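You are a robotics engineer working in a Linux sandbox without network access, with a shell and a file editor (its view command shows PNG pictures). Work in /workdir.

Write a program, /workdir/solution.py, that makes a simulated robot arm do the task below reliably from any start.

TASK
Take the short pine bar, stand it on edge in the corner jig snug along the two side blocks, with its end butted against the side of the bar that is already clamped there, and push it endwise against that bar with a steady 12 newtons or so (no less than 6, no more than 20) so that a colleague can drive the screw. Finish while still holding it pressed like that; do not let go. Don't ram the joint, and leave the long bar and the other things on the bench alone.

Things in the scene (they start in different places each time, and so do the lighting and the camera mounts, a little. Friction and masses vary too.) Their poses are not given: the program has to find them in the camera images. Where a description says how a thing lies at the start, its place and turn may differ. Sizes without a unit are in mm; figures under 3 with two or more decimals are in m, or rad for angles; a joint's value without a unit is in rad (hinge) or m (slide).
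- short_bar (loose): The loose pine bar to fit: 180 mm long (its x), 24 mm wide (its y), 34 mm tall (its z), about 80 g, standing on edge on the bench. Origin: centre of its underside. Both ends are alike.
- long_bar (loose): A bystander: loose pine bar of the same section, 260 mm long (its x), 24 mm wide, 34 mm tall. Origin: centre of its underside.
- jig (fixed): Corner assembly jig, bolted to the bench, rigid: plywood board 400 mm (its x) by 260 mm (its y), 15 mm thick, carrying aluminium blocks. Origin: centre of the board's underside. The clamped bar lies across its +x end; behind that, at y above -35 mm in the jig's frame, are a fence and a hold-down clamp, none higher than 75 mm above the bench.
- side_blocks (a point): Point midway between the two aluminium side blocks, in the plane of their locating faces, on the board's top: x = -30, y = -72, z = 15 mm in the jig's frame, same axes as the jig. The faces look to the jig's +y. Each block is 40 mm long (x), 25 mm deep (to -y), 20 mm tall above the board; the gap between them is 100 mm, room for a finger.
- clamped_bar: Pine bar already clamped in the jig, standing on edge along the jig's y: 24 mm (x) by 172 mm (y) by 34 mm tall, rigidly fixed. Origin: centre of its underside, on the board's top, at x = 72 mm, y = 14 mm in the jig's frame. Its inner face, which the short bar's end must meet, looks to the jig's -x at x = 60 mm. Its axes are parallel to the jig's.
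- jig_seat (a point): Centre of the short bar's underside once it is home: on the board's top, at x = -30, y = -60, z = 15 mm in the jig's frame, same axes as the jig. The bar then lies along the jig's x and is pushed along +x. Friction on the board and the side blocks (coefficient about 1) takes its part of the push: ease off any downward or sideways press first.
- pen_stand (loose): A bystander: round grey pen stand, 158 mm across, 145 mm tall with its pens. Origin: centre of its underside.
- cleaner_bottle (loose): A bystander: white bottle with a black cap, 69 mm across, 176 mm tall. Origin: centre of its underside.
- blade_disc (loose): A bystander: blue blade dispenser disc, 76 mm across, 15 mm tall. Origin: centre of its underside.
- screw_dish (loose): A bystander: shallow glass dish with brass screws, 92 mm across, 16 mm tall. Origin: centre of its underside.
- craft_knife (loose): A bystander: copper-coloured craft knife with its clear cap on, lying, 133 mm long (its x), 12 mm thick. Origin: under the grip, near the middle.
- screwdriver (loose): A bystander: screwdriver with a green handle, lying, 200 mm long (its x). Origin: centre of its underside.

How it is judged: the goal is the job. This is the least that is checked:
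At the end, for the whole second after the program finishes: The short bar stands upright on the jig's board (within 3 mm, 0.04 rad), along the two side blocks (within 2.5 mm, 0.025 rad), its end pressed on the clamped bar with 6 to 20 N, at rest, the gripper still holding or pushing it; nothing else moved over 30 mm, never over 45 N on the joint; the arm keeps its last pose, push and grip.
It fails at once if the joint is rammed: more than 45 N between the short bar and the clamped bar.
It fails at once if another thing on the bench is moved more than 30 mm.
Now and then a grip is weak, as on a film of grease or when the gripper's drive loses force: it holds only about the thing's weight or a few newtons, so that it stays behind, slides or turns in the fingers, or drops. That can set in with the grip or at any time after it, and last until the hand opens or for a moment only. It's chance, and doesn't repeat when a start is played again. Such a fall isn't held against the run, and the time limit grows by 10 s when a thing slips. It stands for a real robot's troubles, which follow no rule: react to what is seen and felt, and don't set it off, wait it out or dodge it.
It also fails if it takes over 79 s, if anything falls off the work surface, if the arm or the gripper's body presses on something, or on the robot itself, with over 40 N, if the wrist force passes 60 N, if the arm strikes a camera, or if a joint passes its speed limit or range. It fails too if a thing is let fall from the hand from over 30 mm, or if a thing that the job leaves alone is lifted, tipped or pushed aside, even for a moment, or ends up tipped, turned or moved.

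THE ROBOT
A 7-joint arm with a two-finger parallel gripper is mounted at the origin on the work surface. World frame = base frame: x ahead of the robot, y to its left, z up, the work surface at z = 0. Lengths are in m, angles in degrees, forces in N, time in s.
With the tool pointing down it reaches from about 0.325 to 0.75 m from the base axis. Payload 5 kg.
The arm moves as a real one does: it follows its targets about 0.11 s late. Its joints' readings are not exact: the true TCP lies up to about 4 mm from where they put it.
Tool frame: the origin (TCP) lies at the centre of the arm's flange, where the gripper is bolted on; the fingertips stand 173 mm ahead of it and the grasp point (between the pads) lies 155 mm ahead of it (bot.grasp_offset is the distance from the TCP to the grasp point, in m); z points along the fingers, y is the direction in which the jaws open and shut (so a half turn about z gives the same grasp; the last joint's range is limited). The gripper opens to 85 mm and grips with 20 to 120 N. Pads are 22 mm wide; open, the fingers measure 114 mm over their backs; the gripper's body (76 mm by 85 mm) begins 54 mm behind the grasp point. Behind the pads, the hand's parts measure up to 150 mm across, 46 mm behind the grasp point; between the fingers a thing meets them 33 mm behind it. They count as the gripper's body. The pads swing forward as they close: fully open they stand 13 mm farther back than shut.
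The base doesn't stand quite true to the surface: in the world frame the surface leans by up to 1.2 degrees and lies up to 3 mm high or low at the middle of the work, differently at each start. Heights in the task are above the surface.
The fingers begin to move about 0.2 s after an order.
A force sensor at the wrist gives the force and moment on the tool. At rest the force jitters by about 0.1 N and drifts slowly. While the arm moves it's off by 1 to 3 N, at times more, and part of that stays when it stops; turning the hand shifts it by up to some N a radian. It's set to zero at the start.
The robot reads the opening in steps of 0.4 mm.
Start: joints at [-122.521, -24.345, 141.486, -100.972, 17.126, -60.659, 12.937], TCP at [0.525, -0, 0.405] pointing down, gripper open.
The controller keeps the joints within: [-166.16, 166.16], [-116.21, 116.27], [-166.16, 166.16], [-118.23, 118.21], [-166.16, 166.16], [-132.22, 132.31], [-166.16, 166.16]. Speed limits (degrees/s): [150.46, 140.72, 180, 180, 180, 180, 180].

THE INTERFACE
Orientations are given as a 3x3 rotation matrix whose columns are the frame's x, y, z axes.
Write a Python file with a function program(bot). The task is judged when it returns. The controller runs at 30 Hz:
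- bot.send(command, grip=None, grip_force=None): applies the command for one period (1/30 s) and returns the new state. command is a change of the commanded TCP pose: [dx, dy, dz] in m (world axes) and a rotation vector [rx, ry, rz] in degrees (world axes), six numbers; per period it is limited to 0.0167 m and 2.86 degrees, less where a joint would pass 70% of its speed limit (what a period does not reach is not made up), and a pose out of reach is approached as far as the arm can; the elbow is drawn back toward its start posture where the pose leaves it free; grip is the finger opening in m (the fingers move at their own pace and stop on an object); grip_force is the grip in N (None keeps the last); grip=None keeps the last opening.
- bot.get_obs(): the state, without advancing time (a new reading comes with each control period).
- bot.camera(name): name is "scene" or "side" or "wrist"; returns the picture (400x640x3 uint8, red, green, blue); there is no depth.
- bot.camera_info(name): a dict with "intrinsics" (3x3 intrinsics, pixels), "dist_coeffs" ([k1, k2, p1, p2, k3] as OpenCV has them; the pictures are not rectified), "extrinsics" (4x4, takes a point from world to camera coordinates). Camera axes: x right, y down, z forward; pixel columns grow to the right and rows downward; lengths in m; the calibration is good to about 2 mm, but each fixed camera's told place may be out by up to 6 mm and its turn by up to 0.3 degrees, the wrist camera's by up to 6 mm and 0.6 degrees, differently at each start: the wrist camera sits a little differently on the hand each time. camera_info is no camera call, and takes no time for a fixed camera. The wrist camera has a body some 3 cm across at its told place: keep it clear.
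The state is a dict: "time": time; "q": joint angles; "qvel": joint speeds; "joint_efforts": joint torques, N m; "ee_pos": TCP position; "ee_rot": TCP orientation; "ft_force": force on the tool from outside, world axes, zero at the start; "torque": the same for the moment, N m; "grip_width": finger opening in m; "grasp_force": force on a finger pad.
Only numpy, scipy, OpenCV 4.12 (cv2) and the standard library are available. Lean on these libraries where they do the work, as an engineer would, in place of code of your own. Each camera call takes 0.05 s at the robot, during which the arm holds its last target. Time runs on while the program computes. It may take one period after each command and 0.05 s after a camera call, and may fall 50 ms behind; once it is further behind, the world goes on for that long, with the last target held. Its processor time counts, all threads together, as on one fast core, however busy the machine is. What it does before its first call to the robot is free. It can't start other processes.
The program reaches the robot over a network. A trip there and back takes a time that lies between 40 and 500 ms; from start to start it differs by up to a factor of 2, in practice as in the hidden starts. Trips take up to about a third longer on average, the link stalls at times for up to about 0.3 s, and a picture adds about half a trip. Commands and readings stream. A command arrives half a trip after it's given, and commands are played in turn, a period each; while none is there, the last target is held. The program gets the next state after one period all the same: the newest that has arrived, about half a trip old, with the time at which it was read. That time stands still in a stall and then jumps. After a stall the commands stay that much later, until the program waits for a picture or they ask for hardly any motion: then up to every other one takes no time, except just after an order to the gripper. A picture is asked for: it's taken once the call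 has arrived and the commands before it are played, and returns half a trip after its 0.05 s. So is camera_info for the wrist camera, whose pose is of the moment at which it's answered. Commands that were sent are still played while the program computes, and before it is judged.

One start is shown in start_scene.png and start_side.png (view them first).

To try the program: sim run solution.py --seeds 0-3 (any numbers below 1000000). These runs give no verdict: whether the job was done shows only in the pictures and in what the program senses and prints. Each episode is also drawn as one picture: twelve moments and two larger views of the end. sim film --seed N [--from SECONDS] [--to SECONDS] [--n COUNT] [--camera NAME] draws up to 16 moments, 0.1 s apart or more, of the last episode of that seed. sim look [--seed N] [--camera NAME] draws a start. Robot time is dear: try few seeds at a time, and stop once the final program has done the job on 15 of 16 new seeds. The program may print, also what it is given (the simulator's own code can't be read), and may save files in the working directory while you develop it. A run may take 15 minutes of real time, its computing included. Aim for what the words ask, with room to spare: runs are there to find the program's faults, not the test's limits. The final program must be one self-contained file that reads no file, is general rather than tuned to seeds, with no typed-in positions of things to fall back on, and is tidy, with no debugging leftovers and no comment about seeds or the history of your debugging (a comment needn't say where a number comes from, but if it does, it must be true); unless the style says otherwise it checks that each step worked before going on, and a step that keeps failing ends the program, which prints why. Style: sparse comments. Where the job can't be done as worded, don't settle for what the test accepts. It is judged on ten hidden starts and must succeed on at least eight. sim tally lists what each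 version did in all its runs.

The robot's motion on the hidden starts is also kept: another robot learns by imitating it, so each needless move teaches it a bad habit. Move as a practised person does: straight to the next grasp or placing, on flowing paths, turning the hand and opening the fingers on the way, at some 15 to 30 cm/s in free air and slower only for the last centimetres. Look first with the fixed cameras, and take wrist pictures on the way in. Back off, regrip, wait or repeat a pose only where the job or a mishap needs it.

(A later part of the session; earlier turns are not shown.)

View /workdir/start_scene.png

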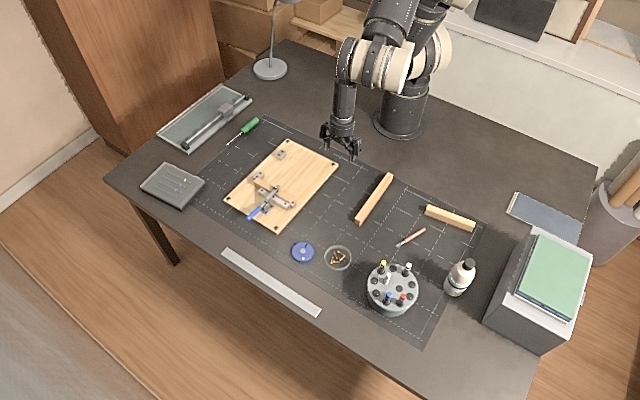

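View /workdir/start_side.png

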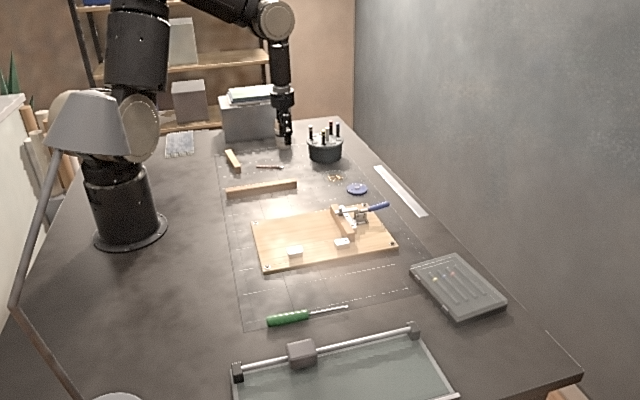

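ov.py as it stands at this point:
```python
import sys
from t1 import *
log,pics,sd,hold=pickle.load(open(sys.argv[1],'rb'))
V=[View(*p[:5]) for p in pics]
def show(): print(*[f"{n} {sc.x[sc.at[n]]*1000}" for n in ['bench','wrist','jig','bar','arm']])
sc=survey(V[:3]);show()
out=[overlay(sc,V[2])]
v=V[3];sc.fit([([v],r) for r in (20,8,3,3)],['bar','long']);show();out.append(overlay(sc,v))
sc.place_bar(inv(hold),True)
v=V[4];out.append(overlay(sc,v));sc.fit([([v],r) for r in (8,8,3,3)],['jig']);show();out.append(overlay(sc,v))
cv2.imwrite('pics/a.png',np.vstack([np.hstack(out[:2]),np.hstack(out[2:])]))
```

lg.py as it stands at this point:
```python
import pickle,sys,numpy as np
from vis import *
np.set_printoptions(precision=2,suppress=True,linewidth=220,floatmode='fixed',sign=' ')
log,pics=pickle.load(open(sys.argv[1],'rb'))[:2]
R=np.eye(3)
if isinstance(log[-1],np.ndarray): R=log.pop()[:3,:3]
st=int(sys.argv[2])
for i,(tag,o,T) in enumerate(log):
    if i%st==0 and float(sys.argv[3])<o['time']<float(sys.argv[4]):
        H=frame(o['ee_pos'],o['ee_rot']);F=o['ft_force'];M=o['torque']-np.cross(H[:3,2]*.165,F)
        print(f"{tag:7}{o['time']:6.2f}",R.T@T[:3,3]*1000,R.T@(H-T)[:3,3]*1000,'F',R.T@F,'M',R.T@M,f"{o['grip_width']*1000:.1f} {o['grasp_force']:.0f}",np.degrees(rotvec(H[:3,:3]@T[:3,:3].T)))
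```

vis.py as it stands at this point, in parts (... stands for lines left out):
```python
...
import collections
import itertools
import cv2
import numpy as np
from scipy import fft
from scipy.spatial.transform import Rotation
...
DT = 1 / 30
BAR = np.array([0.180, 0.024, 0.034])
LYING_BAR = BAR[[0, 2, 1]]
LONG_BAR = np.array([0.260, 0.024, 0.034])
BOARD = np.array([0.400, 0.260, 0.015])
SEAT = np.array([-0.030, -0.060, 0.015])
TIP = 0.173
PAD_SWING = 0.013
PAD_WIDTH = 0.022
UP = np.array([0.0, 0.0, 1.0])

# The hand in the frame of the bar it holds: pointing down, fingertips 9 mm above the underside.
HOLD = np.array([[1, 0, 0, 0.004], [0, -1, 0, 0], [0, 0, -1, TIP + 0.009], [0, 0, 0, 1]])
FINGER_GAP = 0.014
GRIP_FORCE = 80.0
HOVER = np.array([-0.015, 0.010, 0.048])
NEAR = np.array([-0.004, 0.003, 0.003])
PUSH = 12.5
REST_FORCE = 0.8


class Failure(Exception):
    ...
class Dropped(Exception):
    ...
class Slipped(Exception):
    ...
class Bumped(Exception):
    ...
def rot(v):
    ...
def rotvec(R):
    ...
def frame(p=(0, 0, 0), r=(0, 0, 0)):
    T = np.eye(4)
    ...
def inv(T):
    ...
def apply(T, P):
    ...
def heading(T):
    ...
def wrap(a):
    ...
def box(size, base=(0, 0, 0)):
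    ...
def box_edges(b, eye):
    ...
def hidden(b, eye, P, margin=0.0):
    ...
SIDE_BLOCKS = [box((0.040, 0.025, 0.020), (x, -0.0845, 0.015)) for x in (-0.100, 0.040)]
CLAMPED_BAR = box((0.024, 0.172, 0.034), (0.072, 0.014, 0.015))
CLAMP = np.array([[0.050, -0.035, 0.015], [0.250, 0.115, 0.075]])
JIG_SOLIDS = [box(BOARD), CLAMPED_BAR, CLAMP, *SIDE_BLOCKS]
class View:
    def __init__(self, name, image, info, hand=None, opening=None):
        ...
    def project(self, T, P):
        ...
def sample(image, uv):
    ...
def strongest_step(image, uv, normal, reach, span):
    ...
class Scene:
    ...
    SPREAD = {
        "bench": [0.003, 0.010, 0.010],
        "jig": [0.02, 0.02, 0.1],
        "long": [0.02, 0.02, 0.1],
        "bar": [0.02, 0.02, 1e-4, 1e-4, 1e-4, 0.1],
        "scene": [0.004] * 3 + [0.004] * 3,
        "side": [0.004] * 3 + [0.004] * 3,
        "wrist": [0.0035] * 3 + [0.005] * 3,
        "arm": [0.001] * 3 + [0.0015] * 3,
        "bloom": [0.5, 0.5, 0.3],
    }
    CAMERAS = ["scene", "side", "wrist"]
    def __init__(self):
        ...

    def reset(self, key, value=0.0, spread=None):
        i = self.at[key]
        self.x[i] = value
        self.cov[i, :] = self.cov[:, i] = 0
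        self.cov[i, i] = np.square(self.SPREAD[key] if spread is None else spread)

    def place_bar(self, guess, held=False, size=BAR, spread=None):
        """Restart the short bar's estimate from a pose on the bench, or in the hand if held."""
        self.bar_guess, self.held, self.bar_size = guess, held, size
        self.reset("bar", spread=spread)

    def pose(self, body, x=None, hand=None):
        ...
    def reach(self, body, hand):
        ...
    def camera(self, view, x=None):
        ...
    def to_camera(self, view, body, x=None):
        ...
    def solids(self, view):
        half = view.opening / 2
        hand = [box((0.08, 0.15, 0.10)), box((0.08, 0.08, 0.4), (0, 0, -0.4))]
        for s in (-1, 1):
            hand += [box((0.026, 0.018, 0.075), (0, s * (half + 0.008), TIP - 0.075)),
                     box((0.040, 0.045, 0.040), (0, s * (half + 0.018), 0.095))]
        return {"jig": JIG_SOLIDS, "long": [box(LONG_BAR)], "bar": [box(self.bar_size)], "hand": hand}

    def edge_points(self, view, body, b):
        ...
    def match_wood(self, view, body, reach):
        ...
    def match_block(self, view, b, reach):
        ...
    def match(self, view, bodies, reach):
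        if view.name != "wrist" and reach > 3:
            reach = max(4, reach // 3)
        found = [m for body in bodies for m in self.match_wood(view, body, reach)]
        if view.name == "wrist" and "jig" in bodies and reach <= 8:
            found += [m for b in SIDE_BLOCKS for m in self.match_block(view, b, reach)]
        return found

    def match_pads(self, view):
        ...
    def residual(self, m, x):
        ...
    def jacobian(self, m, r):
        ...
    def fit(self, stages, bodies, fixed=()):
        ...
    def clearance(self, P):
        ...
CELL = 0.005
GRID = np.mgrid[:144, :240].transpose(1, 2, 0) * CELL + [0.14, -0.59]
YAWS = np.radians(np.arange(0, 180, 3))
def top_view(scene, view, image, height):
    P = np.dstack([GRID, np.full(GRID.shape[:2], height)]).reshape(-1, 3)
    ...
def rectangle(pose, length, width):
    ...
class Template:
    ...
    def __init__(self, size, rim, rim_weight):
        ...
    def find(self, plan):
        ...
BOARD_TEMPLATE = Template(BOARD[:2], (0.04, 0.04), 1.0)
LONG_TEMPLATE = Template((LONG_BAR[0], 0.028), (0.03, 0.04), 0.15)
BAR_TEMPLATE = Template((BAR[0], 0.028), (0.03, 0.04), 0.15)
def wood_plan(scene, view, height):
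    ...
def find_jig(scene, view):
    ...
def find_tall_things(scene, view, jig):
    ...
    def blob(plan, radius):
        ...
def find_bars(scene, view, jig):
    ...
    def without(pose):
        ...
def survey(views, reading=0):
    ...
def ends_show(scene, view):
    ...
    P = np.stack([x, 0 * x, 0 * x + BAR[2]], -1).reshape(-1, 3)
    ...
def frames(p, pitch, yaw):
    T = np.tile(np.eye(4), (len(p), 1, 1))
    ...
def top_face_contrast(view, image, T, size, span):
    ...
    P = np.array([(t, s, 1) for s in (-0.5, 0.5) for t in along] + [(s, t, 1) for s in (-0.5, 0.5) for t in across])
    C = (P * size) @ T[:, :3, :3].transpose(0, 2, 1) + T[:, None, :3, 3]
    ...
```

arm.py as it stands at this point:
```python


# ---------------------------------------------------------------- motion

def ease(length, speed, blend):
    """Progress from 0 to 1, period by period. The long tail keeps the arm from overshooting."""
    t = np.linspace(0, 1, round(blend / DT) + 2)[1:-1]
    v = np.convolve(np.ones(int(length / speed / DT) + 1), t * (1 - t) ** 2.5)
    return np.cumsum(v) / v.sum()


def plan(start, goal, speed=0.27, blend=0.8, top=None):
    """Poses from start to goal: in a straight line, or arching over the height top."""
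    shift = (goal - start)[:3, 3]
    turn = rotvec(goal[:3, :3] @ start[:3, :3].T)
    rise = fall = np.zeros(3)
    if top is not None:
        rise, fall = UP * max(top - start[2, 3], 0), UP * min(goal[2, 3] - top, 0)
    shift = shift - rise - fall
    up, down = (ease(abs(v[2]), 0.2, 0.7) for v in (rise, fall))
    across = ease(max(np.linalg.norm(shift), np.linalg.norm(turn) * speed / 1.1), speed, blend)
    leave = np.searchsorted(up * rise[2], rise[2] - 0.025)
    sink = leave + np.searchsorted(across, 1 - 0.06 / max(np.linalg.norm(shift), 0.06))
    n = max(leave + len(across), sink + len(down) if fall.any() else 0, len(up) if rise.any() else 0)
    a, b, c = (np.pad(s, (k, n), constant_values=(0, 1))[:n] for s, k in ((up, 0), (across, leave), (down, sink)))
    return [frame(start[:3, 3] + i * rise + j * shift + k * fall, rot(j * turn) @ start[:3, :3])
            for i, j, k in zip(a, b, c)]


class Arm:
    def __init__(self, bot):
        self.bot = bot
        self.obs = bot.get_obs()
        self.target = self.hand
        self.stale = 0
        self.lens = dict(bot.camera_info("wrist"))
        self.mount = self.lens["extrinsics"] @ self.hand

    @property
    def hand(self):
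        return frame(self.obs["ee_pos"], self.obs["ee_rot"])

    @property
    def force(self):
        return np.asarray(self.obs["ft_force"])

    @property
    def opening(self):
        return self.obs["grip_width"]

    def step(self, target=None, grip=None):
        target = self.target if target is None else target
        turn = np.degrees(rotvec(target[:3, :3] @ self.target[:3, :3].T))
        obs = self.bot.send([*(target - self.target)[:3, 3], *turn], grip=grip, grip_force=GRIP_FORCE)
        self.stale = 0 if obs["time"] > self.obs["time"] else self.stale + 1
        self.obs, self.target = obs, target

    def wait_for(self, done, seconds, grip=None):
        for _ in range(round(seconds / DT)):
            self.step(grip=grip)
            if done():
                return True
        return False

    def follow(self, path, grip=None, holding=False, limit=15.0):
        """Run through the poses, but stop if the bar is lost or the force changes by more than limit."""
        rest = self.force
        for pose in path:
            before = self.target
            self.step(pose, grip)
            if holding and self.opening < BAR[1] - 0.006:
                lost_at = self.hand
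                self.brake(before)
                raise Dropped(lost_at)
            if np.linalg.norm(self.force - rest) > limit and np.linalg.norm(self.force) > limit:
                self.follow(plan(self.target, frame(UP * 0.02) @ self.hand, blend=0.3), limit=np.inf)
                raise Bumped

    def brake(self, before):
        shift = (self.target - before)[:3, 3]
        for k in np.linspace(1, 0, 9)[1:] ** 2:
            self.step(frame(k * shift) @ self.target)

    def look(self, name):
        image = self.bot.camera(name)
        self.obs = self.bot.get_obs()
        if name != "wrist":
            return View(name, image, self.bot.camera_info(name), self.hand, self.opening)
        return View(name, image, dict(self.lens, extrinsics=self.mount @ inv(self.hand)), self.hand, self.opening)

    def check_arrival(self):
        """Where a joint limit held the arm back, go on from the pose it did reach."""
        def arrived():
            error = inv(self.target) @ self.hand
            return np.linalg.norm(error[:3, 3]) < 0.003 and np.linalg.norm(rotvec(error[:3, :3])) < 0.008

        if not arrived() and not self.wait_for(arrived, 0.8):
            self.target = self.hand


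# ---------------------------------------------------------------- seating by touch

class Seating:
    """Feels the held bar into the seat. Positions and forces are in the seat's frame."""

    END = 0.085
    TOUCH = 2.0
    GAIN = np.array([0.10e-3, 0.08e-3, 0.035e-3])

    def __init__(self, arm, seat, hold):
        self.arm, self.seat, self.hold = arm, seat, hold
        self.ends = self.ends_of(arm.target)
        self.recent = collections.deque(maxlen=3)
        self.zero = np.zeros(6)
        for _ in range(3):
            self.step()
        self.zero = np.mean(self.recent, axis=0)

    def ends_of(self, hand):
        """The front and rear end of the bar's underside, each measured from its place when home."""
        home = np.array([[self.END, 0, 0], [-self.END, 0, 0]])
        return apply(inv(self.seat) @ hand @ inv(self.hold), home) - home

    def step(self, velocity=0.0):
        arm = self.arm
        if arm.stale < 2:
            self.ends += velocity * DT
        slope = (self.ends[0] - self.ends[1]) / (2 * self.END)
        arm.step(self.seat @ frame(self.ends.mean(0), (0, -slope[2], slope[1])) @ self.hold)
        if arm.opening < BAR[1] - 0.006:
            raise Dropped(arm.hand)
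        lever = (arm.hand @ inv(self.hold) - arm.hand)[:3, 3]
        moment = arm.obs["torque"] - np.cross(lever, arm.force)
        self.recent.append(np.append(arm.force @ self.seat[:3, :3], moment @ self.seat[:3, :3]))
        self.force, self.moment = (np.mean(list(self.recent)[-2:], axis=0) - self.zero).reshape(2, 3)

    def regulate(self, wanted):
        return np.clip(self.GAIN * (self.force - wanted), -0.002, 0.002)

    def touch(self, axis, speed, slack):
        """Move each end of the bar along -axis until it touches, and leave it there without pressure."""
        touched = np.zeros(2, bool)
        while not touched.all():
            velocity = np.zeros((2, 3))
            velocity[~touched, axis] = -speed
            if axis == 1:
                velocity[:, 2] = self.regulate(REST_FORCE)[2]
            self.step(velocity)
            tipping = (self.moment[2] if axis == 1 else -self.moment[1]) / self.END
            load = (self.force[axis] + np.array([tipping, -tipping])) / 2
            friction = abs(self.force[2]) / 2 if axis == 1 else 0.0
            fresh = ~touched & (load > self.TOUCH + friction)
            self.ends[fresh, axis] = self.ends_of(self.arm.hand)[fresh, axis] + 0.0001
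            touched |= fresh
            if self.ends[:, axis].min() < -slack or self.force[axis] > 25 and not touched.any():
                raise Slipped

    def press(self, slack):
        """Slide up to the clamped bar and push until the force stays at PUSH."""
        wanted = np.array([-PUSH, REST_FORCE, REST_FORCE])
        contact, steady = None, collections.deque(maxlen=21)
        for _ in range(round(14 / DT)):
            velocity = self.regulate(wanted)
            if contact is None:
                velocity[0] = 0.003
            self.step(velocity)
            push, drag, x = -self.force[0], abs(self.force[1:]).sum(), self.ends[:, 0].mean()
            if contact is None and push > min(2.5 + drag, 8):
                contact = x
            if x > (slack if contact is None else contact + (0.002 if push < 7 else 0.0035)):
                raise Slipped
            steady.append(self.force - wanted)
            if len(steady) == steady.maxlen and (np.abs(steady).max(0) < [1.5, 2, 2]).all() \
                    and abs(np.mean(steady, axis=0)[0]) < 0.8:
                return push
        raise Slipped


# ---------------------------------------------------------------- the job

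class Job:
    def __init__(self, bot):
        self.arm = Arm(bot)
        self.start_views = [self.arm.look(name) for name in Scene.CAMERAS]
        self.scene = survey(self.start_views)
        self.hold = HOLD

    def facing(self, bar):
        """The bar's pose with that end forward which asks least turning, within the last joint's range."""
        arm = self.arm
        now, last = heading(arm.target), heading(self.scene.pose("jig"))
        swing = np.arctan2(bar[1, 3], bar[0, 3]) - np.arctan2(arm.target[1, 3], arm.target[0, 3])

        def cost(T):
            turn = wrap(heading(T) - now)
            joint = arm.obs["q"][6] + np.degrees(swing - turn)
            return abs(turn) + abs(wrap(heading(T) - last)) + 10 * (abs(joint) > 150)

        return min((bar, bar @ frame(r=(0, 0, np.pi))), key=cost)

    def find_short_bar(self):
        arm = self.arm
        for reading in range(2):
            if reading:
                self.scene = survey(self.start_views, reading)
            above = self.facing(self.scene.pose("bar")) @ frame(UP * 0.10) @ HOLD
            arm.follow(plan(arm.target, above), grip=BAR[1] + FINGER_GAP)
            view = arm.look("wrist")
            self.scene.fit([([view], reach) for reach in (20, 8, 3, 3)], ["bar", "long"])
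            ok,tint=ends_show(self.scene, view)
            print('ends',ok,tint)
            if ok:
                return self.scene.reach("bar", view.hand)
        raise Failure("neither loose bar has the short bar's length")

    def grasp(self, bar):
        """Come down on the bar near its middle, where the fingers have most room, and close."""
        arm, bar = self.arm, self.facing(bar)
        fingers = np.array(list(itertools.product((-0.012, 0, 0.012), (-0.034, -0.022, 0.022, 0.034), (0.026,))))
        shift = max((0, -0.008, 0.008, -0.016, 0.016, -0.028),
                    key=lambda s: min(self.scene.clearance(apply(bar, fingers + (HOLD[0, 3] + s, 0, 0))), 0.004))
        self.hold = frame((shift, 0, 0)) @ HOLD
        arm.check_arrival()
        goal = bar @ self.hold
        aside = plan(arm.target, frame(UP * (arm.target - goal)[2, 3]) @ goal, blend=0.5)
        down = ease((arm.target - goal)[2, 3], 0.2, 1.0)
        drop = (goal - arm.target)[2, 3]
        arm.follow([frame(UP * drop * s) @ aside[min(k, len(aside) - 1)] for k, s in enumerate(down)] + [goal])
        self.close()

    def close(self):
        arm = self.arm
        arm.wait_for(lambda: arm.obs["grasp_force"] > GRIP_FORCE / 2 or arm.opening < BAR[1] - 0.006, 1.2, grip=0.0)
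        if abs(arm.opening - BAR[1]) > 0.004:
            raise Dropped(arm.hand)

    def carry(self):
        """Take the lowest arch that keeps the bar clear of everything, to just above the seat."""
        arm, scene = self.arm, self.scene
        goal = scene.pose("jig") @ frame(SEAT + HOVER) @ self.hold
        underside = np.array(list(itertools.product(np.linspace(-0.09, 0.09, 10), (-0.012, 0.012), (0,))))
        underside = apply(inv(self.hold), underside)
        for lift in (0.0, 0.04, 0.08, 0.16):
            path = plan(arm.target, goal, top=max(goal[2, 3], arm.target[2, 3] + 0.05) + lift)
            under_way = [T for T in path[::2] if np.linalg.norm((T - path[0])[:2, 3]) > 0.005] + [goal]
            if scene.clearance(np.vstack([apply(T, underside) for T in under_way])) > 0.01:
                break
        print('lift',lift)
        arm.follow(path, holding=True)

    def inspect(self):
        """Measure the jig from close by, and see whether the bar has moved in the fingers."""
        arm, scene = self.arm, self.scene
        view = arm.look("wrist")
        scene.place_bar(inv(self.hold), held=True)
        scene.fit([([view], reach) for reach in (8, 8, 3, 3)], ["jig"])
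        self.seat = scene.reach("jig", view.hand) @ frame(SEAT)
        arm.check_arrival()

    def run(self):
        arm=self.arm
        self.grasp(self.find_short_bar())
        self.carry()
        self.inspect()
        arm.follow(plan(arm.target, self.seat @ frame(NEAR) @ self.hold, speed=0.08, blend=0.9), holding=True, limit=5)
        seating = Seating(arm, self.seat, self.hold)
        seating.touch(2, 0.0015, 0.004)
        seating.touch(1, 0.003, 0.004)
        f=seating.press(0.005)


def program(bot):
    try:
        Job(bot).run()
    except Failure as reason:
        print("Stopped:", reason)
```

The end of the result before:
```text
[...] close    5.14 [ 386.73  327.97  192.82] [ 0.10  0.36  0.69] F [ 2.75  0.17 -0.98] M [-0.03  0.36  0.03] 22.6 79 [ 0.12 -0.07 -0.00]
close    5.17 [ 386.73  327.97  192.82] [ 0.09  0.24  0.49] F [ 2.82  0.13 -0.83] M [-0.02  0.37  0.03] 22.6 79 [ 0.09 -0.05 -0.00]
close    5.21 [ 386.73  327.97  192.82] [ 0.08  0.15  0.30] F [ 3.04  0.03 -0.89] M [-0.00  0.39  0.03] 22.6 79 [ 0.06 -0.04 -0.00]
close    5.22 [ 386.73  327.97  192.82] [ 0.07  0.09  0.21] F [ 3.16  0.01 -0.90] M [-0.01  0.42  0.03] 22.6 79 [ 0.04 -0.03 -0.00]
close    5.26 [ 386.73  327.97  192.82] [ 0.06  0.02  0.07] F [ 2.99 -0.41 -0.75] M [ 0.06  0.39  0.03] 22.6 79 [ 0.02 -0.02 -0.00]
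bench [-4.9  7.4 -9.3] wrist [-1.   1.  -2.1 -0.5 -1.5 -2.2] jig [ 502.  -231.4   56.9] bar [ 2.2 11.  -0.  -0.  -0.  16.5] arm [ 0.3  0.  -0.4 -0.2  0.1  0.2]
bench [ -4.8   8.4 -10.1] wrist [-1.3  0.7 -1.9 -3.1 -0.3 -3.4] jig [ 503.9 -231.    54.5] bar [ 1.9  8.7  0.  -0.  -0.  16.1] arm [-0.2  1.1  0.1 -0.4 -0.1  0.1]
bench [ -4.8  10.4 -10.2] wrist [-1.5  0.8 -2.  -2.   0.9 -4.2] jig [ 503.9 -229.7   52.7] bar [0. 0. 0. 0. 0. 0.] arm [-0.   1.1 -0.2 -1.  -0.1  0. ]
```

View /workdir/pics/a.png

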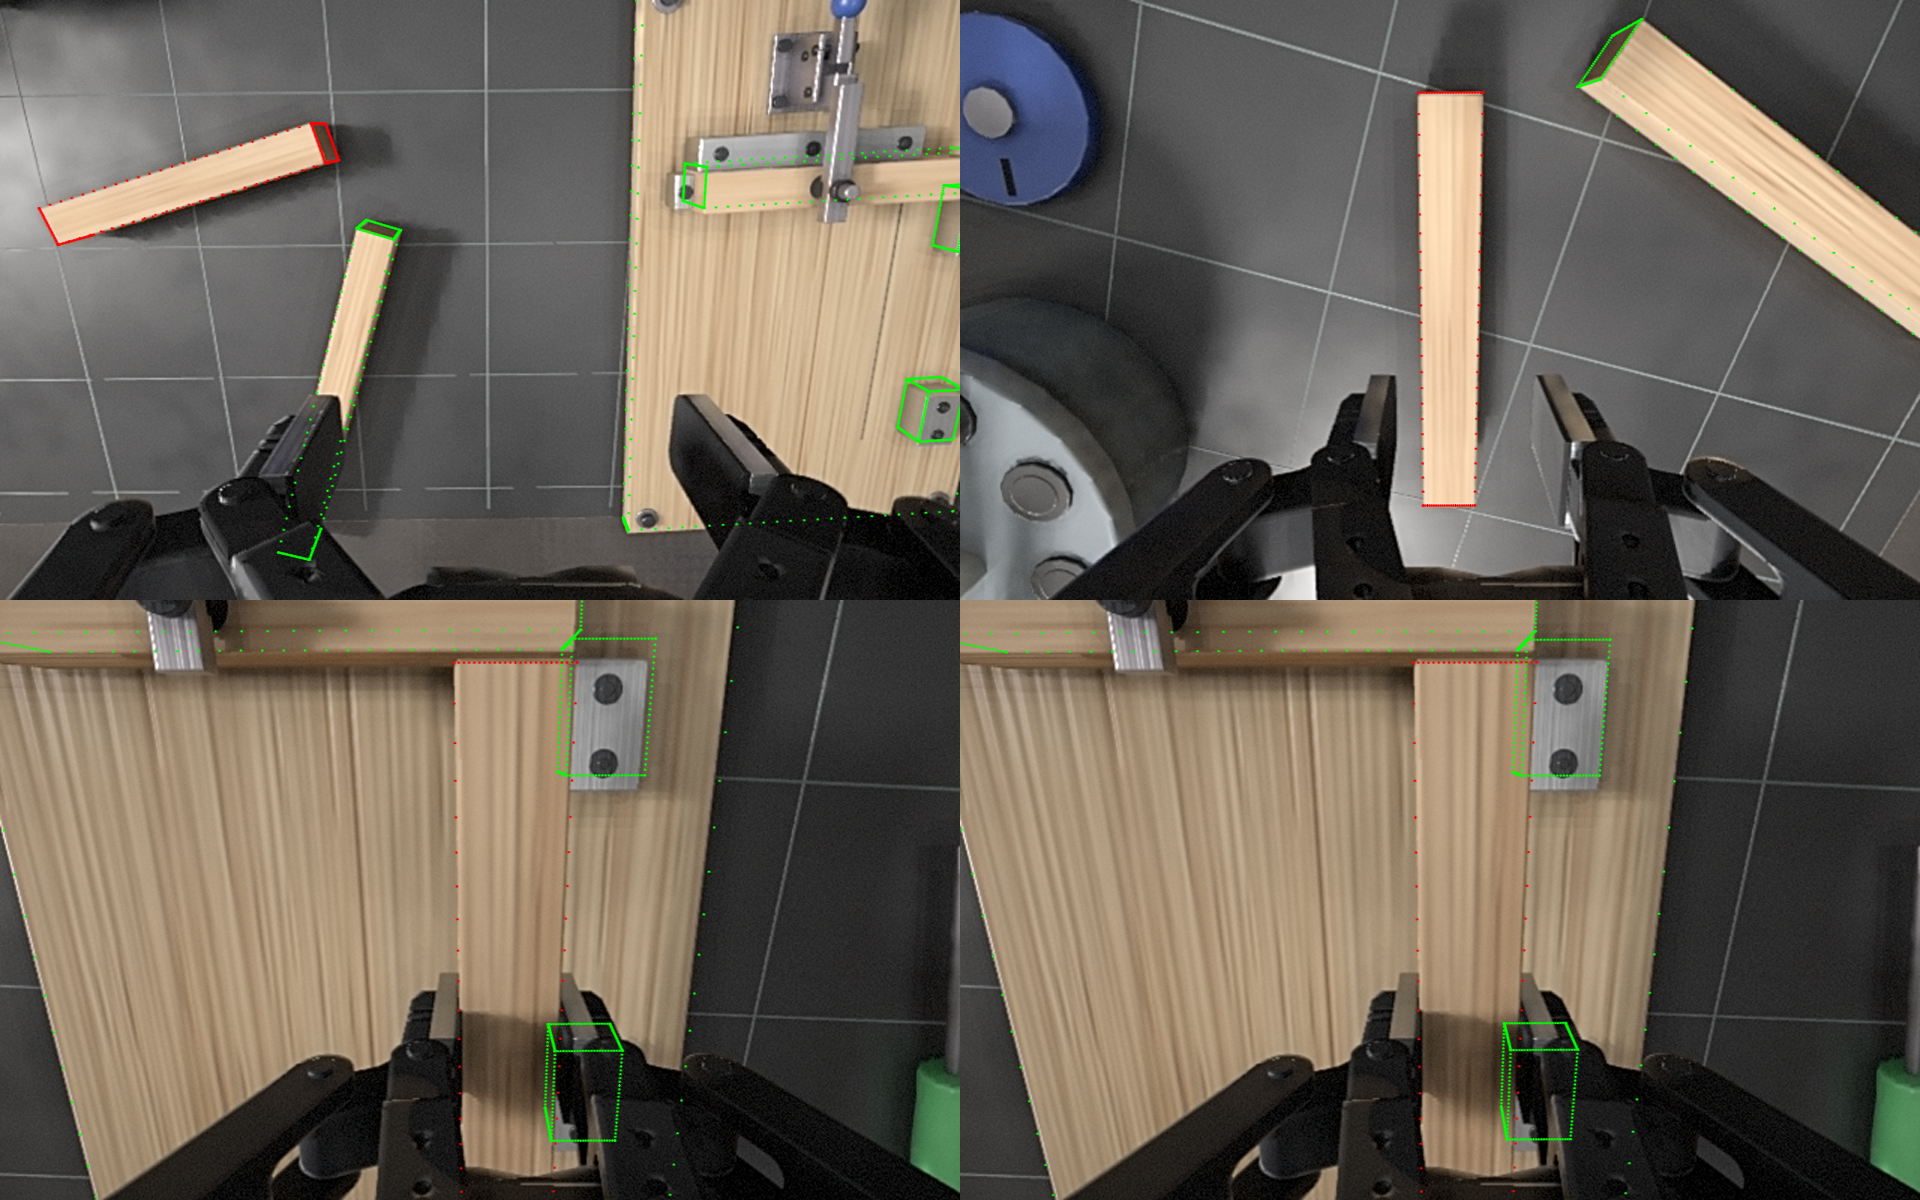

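```bash
cd /workdir; python3 - <<'E'
s=open('vis.py').read()
s=s.replace("hand = [box((0.08, 0.15, 0.10)), box((0.08, 0.08, 0.4), (0, 0, -0.4))]","hand = [box((0.026, 0.15, 0.10)), box((0.08, 0.085, 0.46), (0, 0, -0.4))]")
s=s.replace('''and "jig" in bodies and reach <= 8:''','''and "jig" in bodies and (reach <= 8 or self.held):''')
s=s.replace("HOVER = np.array([-0.015, 0.010, 0.048])","HOVER = np.array([-0.012, 0.022, 0.072])")
s=s.replace("GRIP_FORCE = 80.0","SOFT_GRIP, FIRM_GRIP = 25.0, 80.0")
s=s.replace('''    def place_bar(''','''    def loosen(self, key, spread):
        i = self.at[key]
        self.cov[i, i] += np.square(spread)

    def place_bar(''')
open('vis.py','w').write(s)
s=open('arm.py').read()
s=s.replace("grip_force=GRIP_FORCE","grip_force=self.grip_force").replace("        self.stale = 0\n","        self.stale = 0\n        self.grip_force = SOFT_GRIP\n",1)
s=s.replace('''        rest = self.force
        for pose in path:
''','''        rest = self.force if limit < 10 else 0.0
        for k, pose in enumerate(path):
''').replace("if np.linalg.norm(self.force - rest) > limit and np.linalg.norm(self.force) > limit:","if np.linalg.norm(self.force - rest) > limit and k > 12:")
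s=s.replace("for k, s in enumerate(down)] + [goal])\n        self.close()","for k, s in enumerate(down)][:-6])\n        self.close(goal)")
s=s.replace('''    def close(self):
        arm = self.arm
        arm.wait_for(lambda: arm.obs["grasp_force"] > GRIP_FORCE / 2 or arm.opening < BAR[1] - 0.006, 1.2, grip=0.0)
        if abs(arm.opening - BAR[1]) > 0.004:
            raise Dropped(arm.hand)
''','''    def close(self, goal):
        """Close softly, so as not to thump the bar down, and only then tighten."""
        arm = self.arm
        arm.grip_force = SOFT_GRIP
        for opening in np.linspace(BAR[1] + 0.004, BAR[1] - 0.004, 6):
            arm.step(goal, opening)
        arm.wait_for(lambda: arm.obs["grasp_force"] > SOFT_GRIP / 2 or arm.opening < BAR[1] - 0.006, 1.2, grip=0.0)
        arm.grip_force = FIRM_GRIP
        if abs(arm.opening - BAR[1]) > 0.004:
            raise Dropped(arm.hand)
''')
s=s.replace("(0.0, 0.04, 0.08, 0.16)","(0.0, 0.02, 0.12)").replace("goal)], underside","goal)], underside").replace("under_way])) > 0.01","under_way])) > 0.008")
s=s.replace('''        scene.fit([([view], reach) for reach in (8, 8, 3, 3)], ["jig"])''','''        scene.loosen("jig", (0.003, 0.002, 0.003))
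        scene.fit([([view], reach) for reach in (22, 8, 3, 3)], ["jig"])''')
s=s.replace("speed=0.08, blend=0.9","speed=0.11, blend=1.0")
open('arm.py','w').write(s)
E
sed -i "s/(8,8,3,3)/(22,8,3,3)/; s/^v=V\[4\];/sc.loosen('jig',(.003,.002,.003));v=V[4];/" ov.py
python3 ov.py d/e14.pkl; cat vis.py arm.py dev.py > e1.py; sim run e1.py --seeds 1-3
```

```text
bench [ -4.4   5.9 -11.1] wrist [-0.9  1.  -2.1 -0.5 -1.7 -1.2] jig [ 499.7 -231.2   57.2] bar [ 2.2 11.1 -0.  -0.  -0.  17.7] arm [ 0.3  0.1 -0.3 -0.   0.1 -0.1]
bench [ -4.2   7.7 -12.4] wrist [-1.3  0.5 -1.9 -3.9  0.2 -2.5] jig [ 501.7 -230.6   54.3] bar [ 1.8  8.5  0.  -0.  -0.  17.3] arm [-0.3  1.1  0.  -0.4  0.   0.1]
bench [ -4.8   9.9 -12.1] wrist [-1.3  0.7 -1.9 -2.8  0.1 -2.8] jig [ 499. -229.   55.] bar [0. 0. 0. 0. 0. 0.] arm [ 0.2  0.4 -0.3 -0.7 -0.   0.1]
seed 1: ran (20.14 s, 1.1 s of it while the program computed)
  peaks (forces smoothed over 0.04 s; joint_speed as a share of its limit): {'wrist_N': 41.96, 'joint_speed': 0.25}
  printed:
    log 10822
    ends True [110.    25.86 107.61  20.63]
    lift 0.0
    touch 11.5 [-4.    3.    3.52 -4.    3.    3.28] [-1.23  2.45 11.44] [ 0.17 -0.1   0.02]
    touch 13.0 [-4.    0.23  3.65 -4.    0.18  3.41] [-0.2   7.27  1.47] [ 0.06 -0.03  0.11]
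    press 17.5 [1.87 0.73 3.73 1.87 0.68 3.49] [-11.84   1.02   1.97] [-0.02 -0.24  0.13]
    after [-10.76   1.52   0.94] [-11.07   1.39   0.83] [-10.66   1.67   1.23]
    qmax [155.  50. 160. 114.  29.  61.  32.] {'find_short_bar': 2, 'grasp': 2, 'close': 20, 'carry': 44, 'run': 2, 'touch': 23, 'press': 11, 'after': 11}
seed 2: ran (14.23 s, 1.0 s of it while the program computed)
  peaks (forces smoothed over 0.04 s; joint_speed as a share of its limit): {'wrist_N': 45.83, 'joint_speed': 0.76}
  printed:
    log 42495
    ends True [110.     2.02 110.     3.7 ]
    lift 0.0
    EXC Bumped run 12.7667
    Traceback (most recent call last):
      File "/workdir/e1.py", line 766, in run
        arm.follow(plan(arm.target, self.seat @ frame(NEAR) @ self.hold, speed=0.11, blend=1.0), holding=True, limit=5)
        ~~~~~~~~~~^^^^^^^^^^^^^^^^^^^^^^^^^^^^^^^^^^^^^^^^^^^^^^^^^^^^^^^^^^^^^^^^^^^^^^^^^^^^^^^^^^^^^^^^^^^^^^^^^^^^^
      File "/workdir/e1.py", line 572, in follow
        raise Bumped
    program.Bumped
    qmax [166. 110. 163. 118.  97. 116.  91.] {'find_short_bar': 2, 'grasp': 2, 'close': 37, 'carry': 51, 'inspect': 2, 'run': 19}
seed 3: ran (19.51 s, 0.94 s of it while the program computed)
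  peaks (forces smoothed over 0.04 s; joint_speed as a share of its limit): {'wrist_N': 19.75, 'joint_speed': 0.41}
  printed:
    log 43267
    ends True [100.28   6.49 108.67   5.42]
    lift 0.0
    touch 10.9 [-4.    3.    2.86 -4.    3.    2.97] [-0.76  3.33 13.6 ] [-0.08  0.24  0.  ]
    touch 12.6 [-4.   -0.44  2.95 -4.   -0.53  3.06] [0.59 8.65 3.43] [-0.04  0.14  0.07]
    press 16.9 [ 0.81 -0.37  3.09  0.81 -0.45  3.2 ] [-11.97   0.53   1.33] [-0.06  0.02  0.05]
    after [-12.34   0.51  -0.06] [-12.5    0.23  -0.07] [-12.17   0.61   0.26]
    qmax [166.  57. 163. 111.  41.  61.  92.] {'find_short_bar': 2, 'grasp': 2, 'close': 13, 'carry': 29, 'run': 2, 'touch': 16, 'press': 13, 'after': 13}
seed 1 drawn, picture: /workdir/pics/film_20_1.png
seed 2 drawn, picture: /workdir/pics/film_20_2.png
seed 3 drawn, picture: /workdir/pics/film_20_3.png
3 run
```

```bash
cd /workdir; python3 lg.py d/e10822.pkl 1 4.9 5.7|cut -c1-150; python3 lg.py d/e10822.pkl 2 10.9 11.9|cut -c1-150;python3 lg.py d/e10822.pkl 6 11.9 19|cut -c1-150; python3 - <<'E'
import pickle,numpy as np
np.set_printoptions(precision=0,suppress=True,linewidth=200)
for l in pickle.load(open('/workdir/d/e42495.pkl','rb'))[0][:-1][130::8]:
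    print(l[0],round(l[1]['time'],1),l[1]['q'],l[2][:3,3]*1000,(l[1]['ee_pos']-l[2][:3,3])*1000,l[1]['ft_force'])
E
```

View /workdir/pics/film_20_2.png

```text
grasp    4.93 [ 498.94  234.83  224.55] [-0.82  1.64 36.57] F [ 0.68  0.64  0.38] M [-0.10  0.10  0.02] 38.1 0 [ 0.14 -0.03  0.11]
grasp    4.97 [ 499.02  234.80  220.15] [-0.74  1.26 35.66] F [ 0.56 -0.18  0.46] M [ 0.02  0.07  0.01] 38.1 0 [ 0.08 -0.02  0.08]
grasp    5.00 [ 499.09  234.77  216.08] [-0.67  0.85 34.20] F [ 0.29  0.27  0.79] M [-0.04  0.03  0.01] 38.1 0 [ 0.02 -0.01  0.05]
grasp    5.02 [ 499.15  234.74  212.36] [-0.68  0.66 35.09] F [ 0.83  0.20  0.92] M [-0.05  0.11  0.02] 38.1 0 [-0.02 -0.01  0.04]
grasp    5.06 [ 499.21  234.71  209.01] [-0.61  0.20 31.38] F [ 0.25  0.82  0.03] M [-0.14  0.03  0.01] 38.1 0 [-0.10  0.01  0.01]
grasp    5.09 [ 499.26  234.69  206.03] [-0.60 -0.14 28.80] F [ 0.83  0.78  0.32] M [-0.13  0.12  0.02] 38.1 0 [-0.17  0.03 -0.00]
grasp    5.13 [ 499.31  234.67  203.42] [-0.60 -0.49 24.70] F [ 1.52  0.48  0.10] M [-0.09  0.23  0.01] 38.1 0 [-0.24  0.05 -0.02]
grasp    5.17 [ 499.35  234.65  201.16] [-0.60 -0.75 21.93] F [ 0.79  0.44 -0.03] M [-0.07  0.11  0.02] 38.1 0 [-0.29  0.06 -0.03]
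grasp    5.20 [ 499.38  234.64  199.23] [-0.59 -0.93 19.21] F [ 0.96  0.77 -0.16] M [-0.13  0.14  0.02] 38.1 0 [-0.33  0.06 -0.03]
grasp    5.23 [ 499.41  234.63  197.62] [-0.58 -1.15 16.61] F [ 1.45  1.40 -0.53] M [-0.24  0.22  0.02] 38.1 0 [-0.35  0.07 -0.04]
grasp    5.27 [ 499.43  234.62  196.29] [-0.60 -1.30 14.19] F [ 1.20  0.69 -0.87] M [-0.12  0.18  0.02] 38.1 0 [-0.36  0.07 -0.05]
grasp    5.30 [ 499.45  234.61  195.22] [-0.62 -1.43 11.97] F [ 0.66  0.25 -0.07] M [-0.04  0.09  0.01] 38.1 0 [-0.36  0.07 -0.05]
grasp    5.33 [ 499.47  234.60  194.37] [-0.62 -1.50 10.03] F [ 0.58  0.58 -0.37] M [-0.10  0.08  0.01] 38.1 0 [-0.35  0.07 -0.05]
grasp    5.37 [ 499.48  234.60  193.71] [-0.61 -1.50  8.32] F [ 0.80  0.36 -0.18] M [-0.07  0.12  0.02] 38.1 0 [-0.32  0.07 -0.06]
grasp    5.39 [ 499.49  234.59  193.21] [-0.57 -1.41  7.33] F [ 0.63  0.38 -0.68] M [-0.07  0.09  0.02] 38.1 0 [-0.29  0.06 -0.06]
grasp    5.42 [ 499.49  234.59  192.85] [-0.44 -1.19  6.06] F [ 0.83  0.28 -0.60] M [-0.05  0.12  0.01] 38.1 0 [-0.23  0.04 -0.05]
grasp    5.47 [ 499.50  234.59  192.60] [-0.27 -0.86  4.74] F [ 0.82  0.57 -0.12] M [-0.09  0.11  0.01] 38.1 0 [-0.15  0.02 -0.04]
grasp    5.50 [ 499.50  234.59  192.43] [-0.13 -0.57  3.95] F [ 0.88  0.30 -0.13] M [-0.05  0.13  0.02] 38.1 0 [-0.08  0.00 -0.03]
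close    5.53 [ 499.50  234.58  192.22] [-0.03 -0.30  3.40] F [ 1.32  0.59  0.24] M [-0.10  0.20  0.02] 38.1 0 [-0.03 -0.01 -0.02]
close    5.57 [ 499.50  234.58  192.22] [ 0.05 -0.11  2.82] F [ 1.56  0.67  0.22] M [-0.11  0.24  0.01] 38.1 0 [ 0.02 -0.02 -0.01]
close    5.60 [ 499.50  234.58  192.22] [ 0.08  0.08  2.34] F [ 0.75  0.89 -0.18] M [-0.15  0.11  0.01] 38.1 0 [ 0.05 -0.03 -0.00]
close    5.62 [ 499.50  234.58  192.22] [ 0.11  0.18  2.06] F [ 0.71  0.74  0.00] M [-0.13  0.11  0.01] 38.1 0 [ 0.07 -0.03  0.00]
close    5.63 [ 499.50  234.58  192.22] [ 0.12  0.21  1.98] F [ 1.04  0.73  0.11] M [-0.12  0.16  0.01] 38.1 0 [ 0.08 -0.03  0.00]
close    5.67 [ 499.50  234.58  192.22] [ 0.14  0.29  1.70] F [ 0.64  0.49  0.01] M [-0.08  0.09  0.01] 38.1 0 [ 0.09 -0.04  0.01]
run     10.97 [ 483.33 -299.88  210.00] [ 0.05  0.42  1.97] F [ 1.16  0.53 -0.50] M [-0.10  0.17  0.01] 22.6 78 [ 0.02 -0.05  0.00]
run     11.03 [ 483.34 -299.90  209.95] [ 0.21  0.30  1.44] F [ 1.07  0.64 -0.66] M [-0.11  0.16  0.02] 22.6 78 [ 0.03 -0.07  0.01]
run     11.11 [ 483.34 -299.90  209.94] [ 0.35  0.30  0.95] F [ 1.12  0.71 -0.80] M [-0.12  0.17  0.02] 22.6 78 [ 0.04 -0.07  0.02]
run     11.16 [ 483.34 -299.90  209.94] [ 0.40  0.36  0.72] F [ 1.15  0.56 -1.09] M [-0.10  0.17  0.01] 22.6 78 [ 0.05 -0.07  0.03]
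run     11.23 [ 483.34 -299.90  209.94] [ 0.42  0.47  0.48] F [ 0.88  0.45 -0.78] M [-0.07  0.13  0.01] 22.6 78 [ 0.07 -0.06  0.04]
touch   11.31 [ 483.34 -299.90  209.84] [ 0.37  0.40  0.46] F [ 0.98  0.67 -0.58] M [-0.09  0.11  0.02] 22.6 78 [ 0.08 -0.06  0.03]
touch   11.37 [ 483.34 -299.90  209.74] [ 0.27  0.14  0.57] F [ 1.25  0.59 -0.29] M [-0.08  0.15  0.02] 22.6 78 [ 0.06 -0.06  0.01]
touch   11.41 [ 483.34 -299.90  209.64] [ 0.18 -0.06  0.67] F [ 1.22  0.48 -0.71] M [-0.06  0.15  0.02] 22.6 78 [ 0.05 -0.06 -0.01]
touch   11.51 [ 483.34 -299.90  209.54] [ 0.06 -0.38  0.72] F [ 0.71  2.53  8.00] M [ 0.12  0.11  0.02] 22.6 80 [ 0.03 -0.07 -0.05]
touch   11.57 [ 483.08 -300.00  210.36] [ 0.35 -0.36 -0.12] F [-1.32  3.73 14.68] M [ 0.16  0.13  0.03] 22.6 80 [ 0.01  0.00 -0.05]
touch   11.64 [ 483.08 -300.20  210.40] [ 0.36 -0.21 -0.15] F [-1.90  3.88 17.11] M [ 0.18  0.17  0.02] 22.6 81 [ 0.00 -0.00 -0.05]
touch   11.70 [ 483.08 -300.40  210.44] [ 0.35 -0.01 -0.19] F [-3.70  1.72 18.21] M [ 0.11  0.17 -0.02] 22.6 81 [ 0.01 -0.01 -0.04]
touch   11.78 [ 483.08 -300.60  210.48] [ 0.23  0.12 -0.16] F [ 1.03  0.59 -0.84] M [-0.10  0.20  0.01] 22.6 78 [ 0.02 -0.08 -0.04]
touch   11.84 [ 483.08 -300.80  210.50] [ 0.24  0.21 -0.04] F [ 0.85  0.17 -0.59] M [-0.03  0.12  0.01] 22.6 78 [ 0.02 -0.10 -0.04]
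touch   11.89 [ 483.08 -301.00  210.49] [ 0.21  0.30  0.03] F [ 1.18  0.35 -0.79] M [-0.06  0.17  0.02] 22.6 78 [ 0.01 -0.11 -0.04]
touch   12.11 [ 483.08 -301.60  210.49] [ 0.20  0.58  0.20] F [ 0.89  0.20 -0.86] M [-0.04  0.13  0.01] 22.6 78 [ 0.01 -0.06 -0.01]
touch   12.30 [ 483.08 -302.20  210.48] [ 0.32  0.95  0.09] F [ 1.05  0.60 -0.60] M [-0.10  0.15  0.01] 22.6 78 [ 0.01 -0.03  0.03]
touch   12.51 [ 483.08 -302.80  210.48] [ 0.52  1.24  0.13] F [ 0.91  0.56 -0.45] M [-0.09  0.13  0.01] 22.6 78 [ 0.01 -0.03  0.07]
touch   12.70 [ 483.08 -303.40  210.48] [ 0.27  0.88  0.17] F [ 0.83  0.77 -0.27] M [-0.13  0.12  0.02] 22.6 78 [ 0.01 -0.03  0.02]
touch   12.91 [ 483.08 -303.30  210.48] [ 0.22  0.37  0.04] F [ 0.83  6.50  0.24] M [ 0.06  0.12  0.10] 22.6 78 [ 0.04  0.00 -0.43]
press   13.11 [ 483.48 -302.61  210.48] [-0.17 -0.42 -0.03] F [  1.74  10.27   0.31] M [ 0.11  0.11 -0.27] 22.6 79 [ 0.07  0.02  0.19]
press   13.31 [ 484.08 -302.49  210.48] [-0.69 -0.51  0.14] F [-0.02  8.04 -1.09] M [ 0.10  0.21  0.11] 22.6 78 [ 0.07 -0.01  0.01]
press   13.51 [ 484.68 -302.40  210.48] [-1.11 -0.55  0.03] F [ 0.10  6.57 -0.12] M [ 0.06  0.15  0.17] 22.6 79 [ 0.05  0.02 -0.03]
press   13.69 [ 485.28 -302.32  210.48] [-1.26 -0.63 -0.03] F [ 0.21  6.07 -0.77] M [ 0.08  0.20  0.17] 22.6 79 [ 0.05  0.03 -0.04]
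press   13.90 [ 485.88 -302.25  210.47] [-1.23 -0.70  0.01] F [ 0.23  5.76 -1.04] M [ 0.04  0.19  0.17] 22.6 79 [ 0.04  0.02 -0.04]
press   14.11 [ 486.48 -302.19  210.46] [-0.83 -0.57  0.16] F [ 0.65  2.41 -0.71] M [-0.02  0.16  0.10] 22.6 79 [ 0.00 -0.03 -0.03]
press   14.31 [ 487.08 -302.18  210.46] [-0.62 -0.35  0.21] F [ 1.04  0.71 -0.69] M [-0.12  0.16  0.01] 22.6 79 [-0.01 -0.04 -0.02]
press   14.51 [ 487.68 -302.19  210.45] [-0.59 -0.13  0.16] F [ 0.90  0.86 -1.06] M [-0.15  0.14  0.01] 22.6 79 [ 0.00 -0.03 -0.01]
press   14.69 [ 488.28 -302.20  210.45] [-0.85 -0.10  0.12] F [-2.00  0.60 -0.51] M [-0.09  0.13  0.03] 22.6 79 [ 0.00  0.01 -0.01]
press   14.91 [ 488.50 -302.21  210.45] [-0.85 -0.13 -0.02] F [-7.05  1.02  0.76] M [-0.11  0.13  0.06] 22.6 79 [-0.01  0.08 -0.02]
press   15.11 [ 488.58 -302.22  210.45] [-0.82 -0.18 -0.14] F [-8.18  1.59  1.98] M [-0.05  0.12  0.12] 22.6 79 [-0.01  0.12 -0.03]
press   15.31 [ 488.64 -302.21  210.46] [-0.87 -0.18 -0.12] F [-8.69  1.38  0.79] M [-0.10  0.15  0.10] 22.6 79 [-0.01  0.13 -0.05]
press   15.51 [ 488.70 -302.21  210.47] [-0.88 -0.17 -0.12] F [-9.12  1.59  1.25] M [-0.11  0.14  0.12] 22.6 79 [-0.01  0.13 -0.06]
press   15.69 [ 488.74 -302.21  210.48] [-0.92 -0.16 -0.13] F [-9.28  1.40  1.24] M [-0.08  0.16  0.13] 22.6 79 [-0.01  0.14 -0.06]
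press   15.90 [ 488.78 -302.21  210.49] [-0.93 -0.17 -0.15] F [-9.65  1.52  1.38] M [-0.08  0.15  0.14] 22.6 79 [-0.01  0.15 -0.06]
press   16.09 [ 488.81 -302.21  210.50] [-0.95 -0.17 -0.16] F [-10.09   1.52   1.16] M [-0.08  0.11  0.14] 22.6 79 [-0.01  0.15 -0.07]
press   16.31 [ 488.84 -302.20  210.51] [-0.97 -0.16 -0.17] F [-10.25   1.54   1.32] M [-0.08  0.11  0.13] 22.6 79 [-0.01  0.16 -0.07]
press   16.49 [ 488.86 -302.20  210.52] [-0.99 -0.17 -0.17] F [-10.43   1.68   1.44] M [-0.11  0.10  0.13] 22.6 79 [-0.01  0.16 -0.07]
press   16.71 [ 488.89 -302.20  210.53] [-1.01 -0.18 -0.17] F [-10.40   1.60   1.07] M [-0.10  0.13  0.13] 22.6 79 [-0.01  0.16 -0.07]
press   16.91 [ 488.91 -302.20  210.54] [-1.01 -0.18 -0.18] F [-10.64   1.51   1.06] M [-0.08  0.11  0.14] 22.6 79 [-0.01  0.16 -0.07]
press   17.11 [ 488.92 -302.19  210.54] [-1.04 -0.18 -0.19] F [-10.77   1.49   1.29] M [-0.08  0.10  0.13] 22.6 79 [-0.01  0.17 -0.07]
press   17.30 [ 488.94 -302.19  210.55] [-1.03 -0.17 -0.19] F [-10.92   1.78   1.05] M [-0.13  0.09  0.14] 22.6 79 [-0.01  0.17 -0.07]
after   17.50 [ 488.95 -302.19  210.56] [-1.05 -0.18 -0.20] F [-10.76   1.52   0.94] M [-0.09  0.13  0.13] 22.6 79 [-0.01  0.17 -0.07]
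after   17.71 [ 488.95 -302.19  210.56] [-1.04 -0.18 -0.19] F [-10.92   1.51   0.95] M [-0.09  0.11  0.13] 22.6 79 [-0.01  0.17 -0.07]
after   17.91 [ 488.95 -302.19  210.56] [-1.04 -0.18 -0.18] F [-10.75   1.51   1.13] M [-0.09  0.14  0.13] 22.6 79 [-0.01  0.17 -0.07]
after   18.11 [ 488.95 -302.19  210.56] [-1.05 -0.19 -0.19] F [-10.76   1.60   1.08] M [-0.10  0.15  0.13] 22.6 79 [-0.01  0.17 -0.07]
after   18.29 [ 488.95 -302.19  210.56] [-1.04 -0.18 -0.19] F [-10.89   1.47   0.95] M [-0.08  0.12  0.13] 22.6 79 [-0.01  0.17 -0.07]
after   18.51 [ 488.95 -302.19  210.56] [-1.04 -0.19 -0.18] F [-10.93   1.45   1.05] M [-0.08  0.11  0.12] 22.6 79 [-0.01  0.17 -0.07]
carry 6.4 [-101.  -45.  163. -108.   26.  -30.  -25.] [418. 312. 218.] [  1.   0. -33.] [-0.  0.  2.]
carry 6.7 [ -99.  -43.  161. -108.   26.  -32.  -25.] [418. 306. 254.] [  0.   5. -52.] [-0.  1. -3.]
carry 6.9 [ -97.  -38.  157. -108.   25.  -37.  -24.] [417. 264. 262.] [  1.  48. -17.] [0. 2. 0.]
carry 7.2 [ -96.  -35.  155. -112.   25.  -38.  -23.] [415. 197. 263.] [ 1. 85. -1.] [-0.  2. -1.]
carry 7.5 [ -97.  -34.  149. -118.   32.  -36.  -28.] [413. 126. 263.] [ 0. 98.  1.] [-0.  1. -1.]
carry 7.8 [ -92.  -50.  123. -118.   62.  -49.  -60.] [411.  55. 263.] [  0. 117.   3.] [-2.  1. -2.]
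carry 8.0 [ -99.  -78.  100. -118.   83.  -77.  -80.] [409. -16. 263.] [  1. 137.  -2.] [-0.  1. -1.]
carry 8.3 [-113. -101.   79. -118.   94. -105.  -88.] [408. -87. 263.] [  2. 154.  -2.] [-0.  1. -1.]
carry 8.6 [-128. -110.   71. -118.   97. -116.  -90.] [ 406. -159.  263.] [  1. 144.  -6.] [ 1.  1. -2.]
carry 8.8 [-136. -107.   72. -118.   97. -115.  -91.] [ 404. -230.  263.] [  3. 157.  -0.] [0. 0. 0.]
carry 9.1 [-146. -106.   73. -115.   97. -113.  -89.] [ 402. -301.  263.] [  2. 155.  -1.] [ 0. -0. -1.]
carry 9.4 [-155. -104.   75. -109.   97. -110.  -85.] [ 401. -350.  263.] [  2. 126.  -1.] [ 1.  1. -0.]
carry 9.6 [-162. -100.   79. -104.   96. -105.  -79.] [ 400. -364.  263.] [-2. 76. -2.] [-0. -1. -2.]
inspect 10.3 [-161.  -88.   91. -102.   88.  -90.  -75.] [ 400. -364.  263.] [ 1. 51.  1.] [ 0. -0. -1.]
inspect 10.6 [-161.  -88.   93. -102.   86.  -88.  -74.] [ 400. -364.  263.] [-2. 48. -4.] [-0. -1. -1.]
inspect 10.9 [-160.  -82.   97. -102.   83.  -83.  -73.] [ 400. -364.  263.] [ 1. 50.  0.] [-0. -0. -1.]
run 11.1 [-159.  -79.  101. -103.   81.  -79.  -72.] [ 401. -314.  261.] [0. 0. 0.] [-0. -0. -1.]
run 11.4 [-159.  -76.  104. -103.   78.  -75.  -70.] [ 401. -319.  255.] [0. 5. 6.] [-0. -0. -1.]
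run 11.7 [-159.  -74.  107. -103.   76.  -71.  -69.] [ 401. -334.  240.] [-0. 15. 15.] [-1. -0. -1.]
run 11.9 [-161.  -72.  111. -102.   75.  -68.  -67.] [ 402. -353.  219.] [-1. 20. 22.] [-0. -0. -1.]
run 12.2 [-164.  -73.  114. -100.   76.  -66.  -66.] [ 403. -369.  202.] [-1. 16. 19.] [ 0. -1. -0.]
run 12.5 [-166.  -80.  110.  -98.   83.  -69.  -68.] [ 403. -372.  203.] [ 0.  5. -2.] [ 1. -2. -0.]
run 12.7 [-166.  -80.  110.  -99.   82.  -69.  -68.] [ 403. -362.  228.] [ -3.  -2. -26.] [-0. -1. -2.]
```

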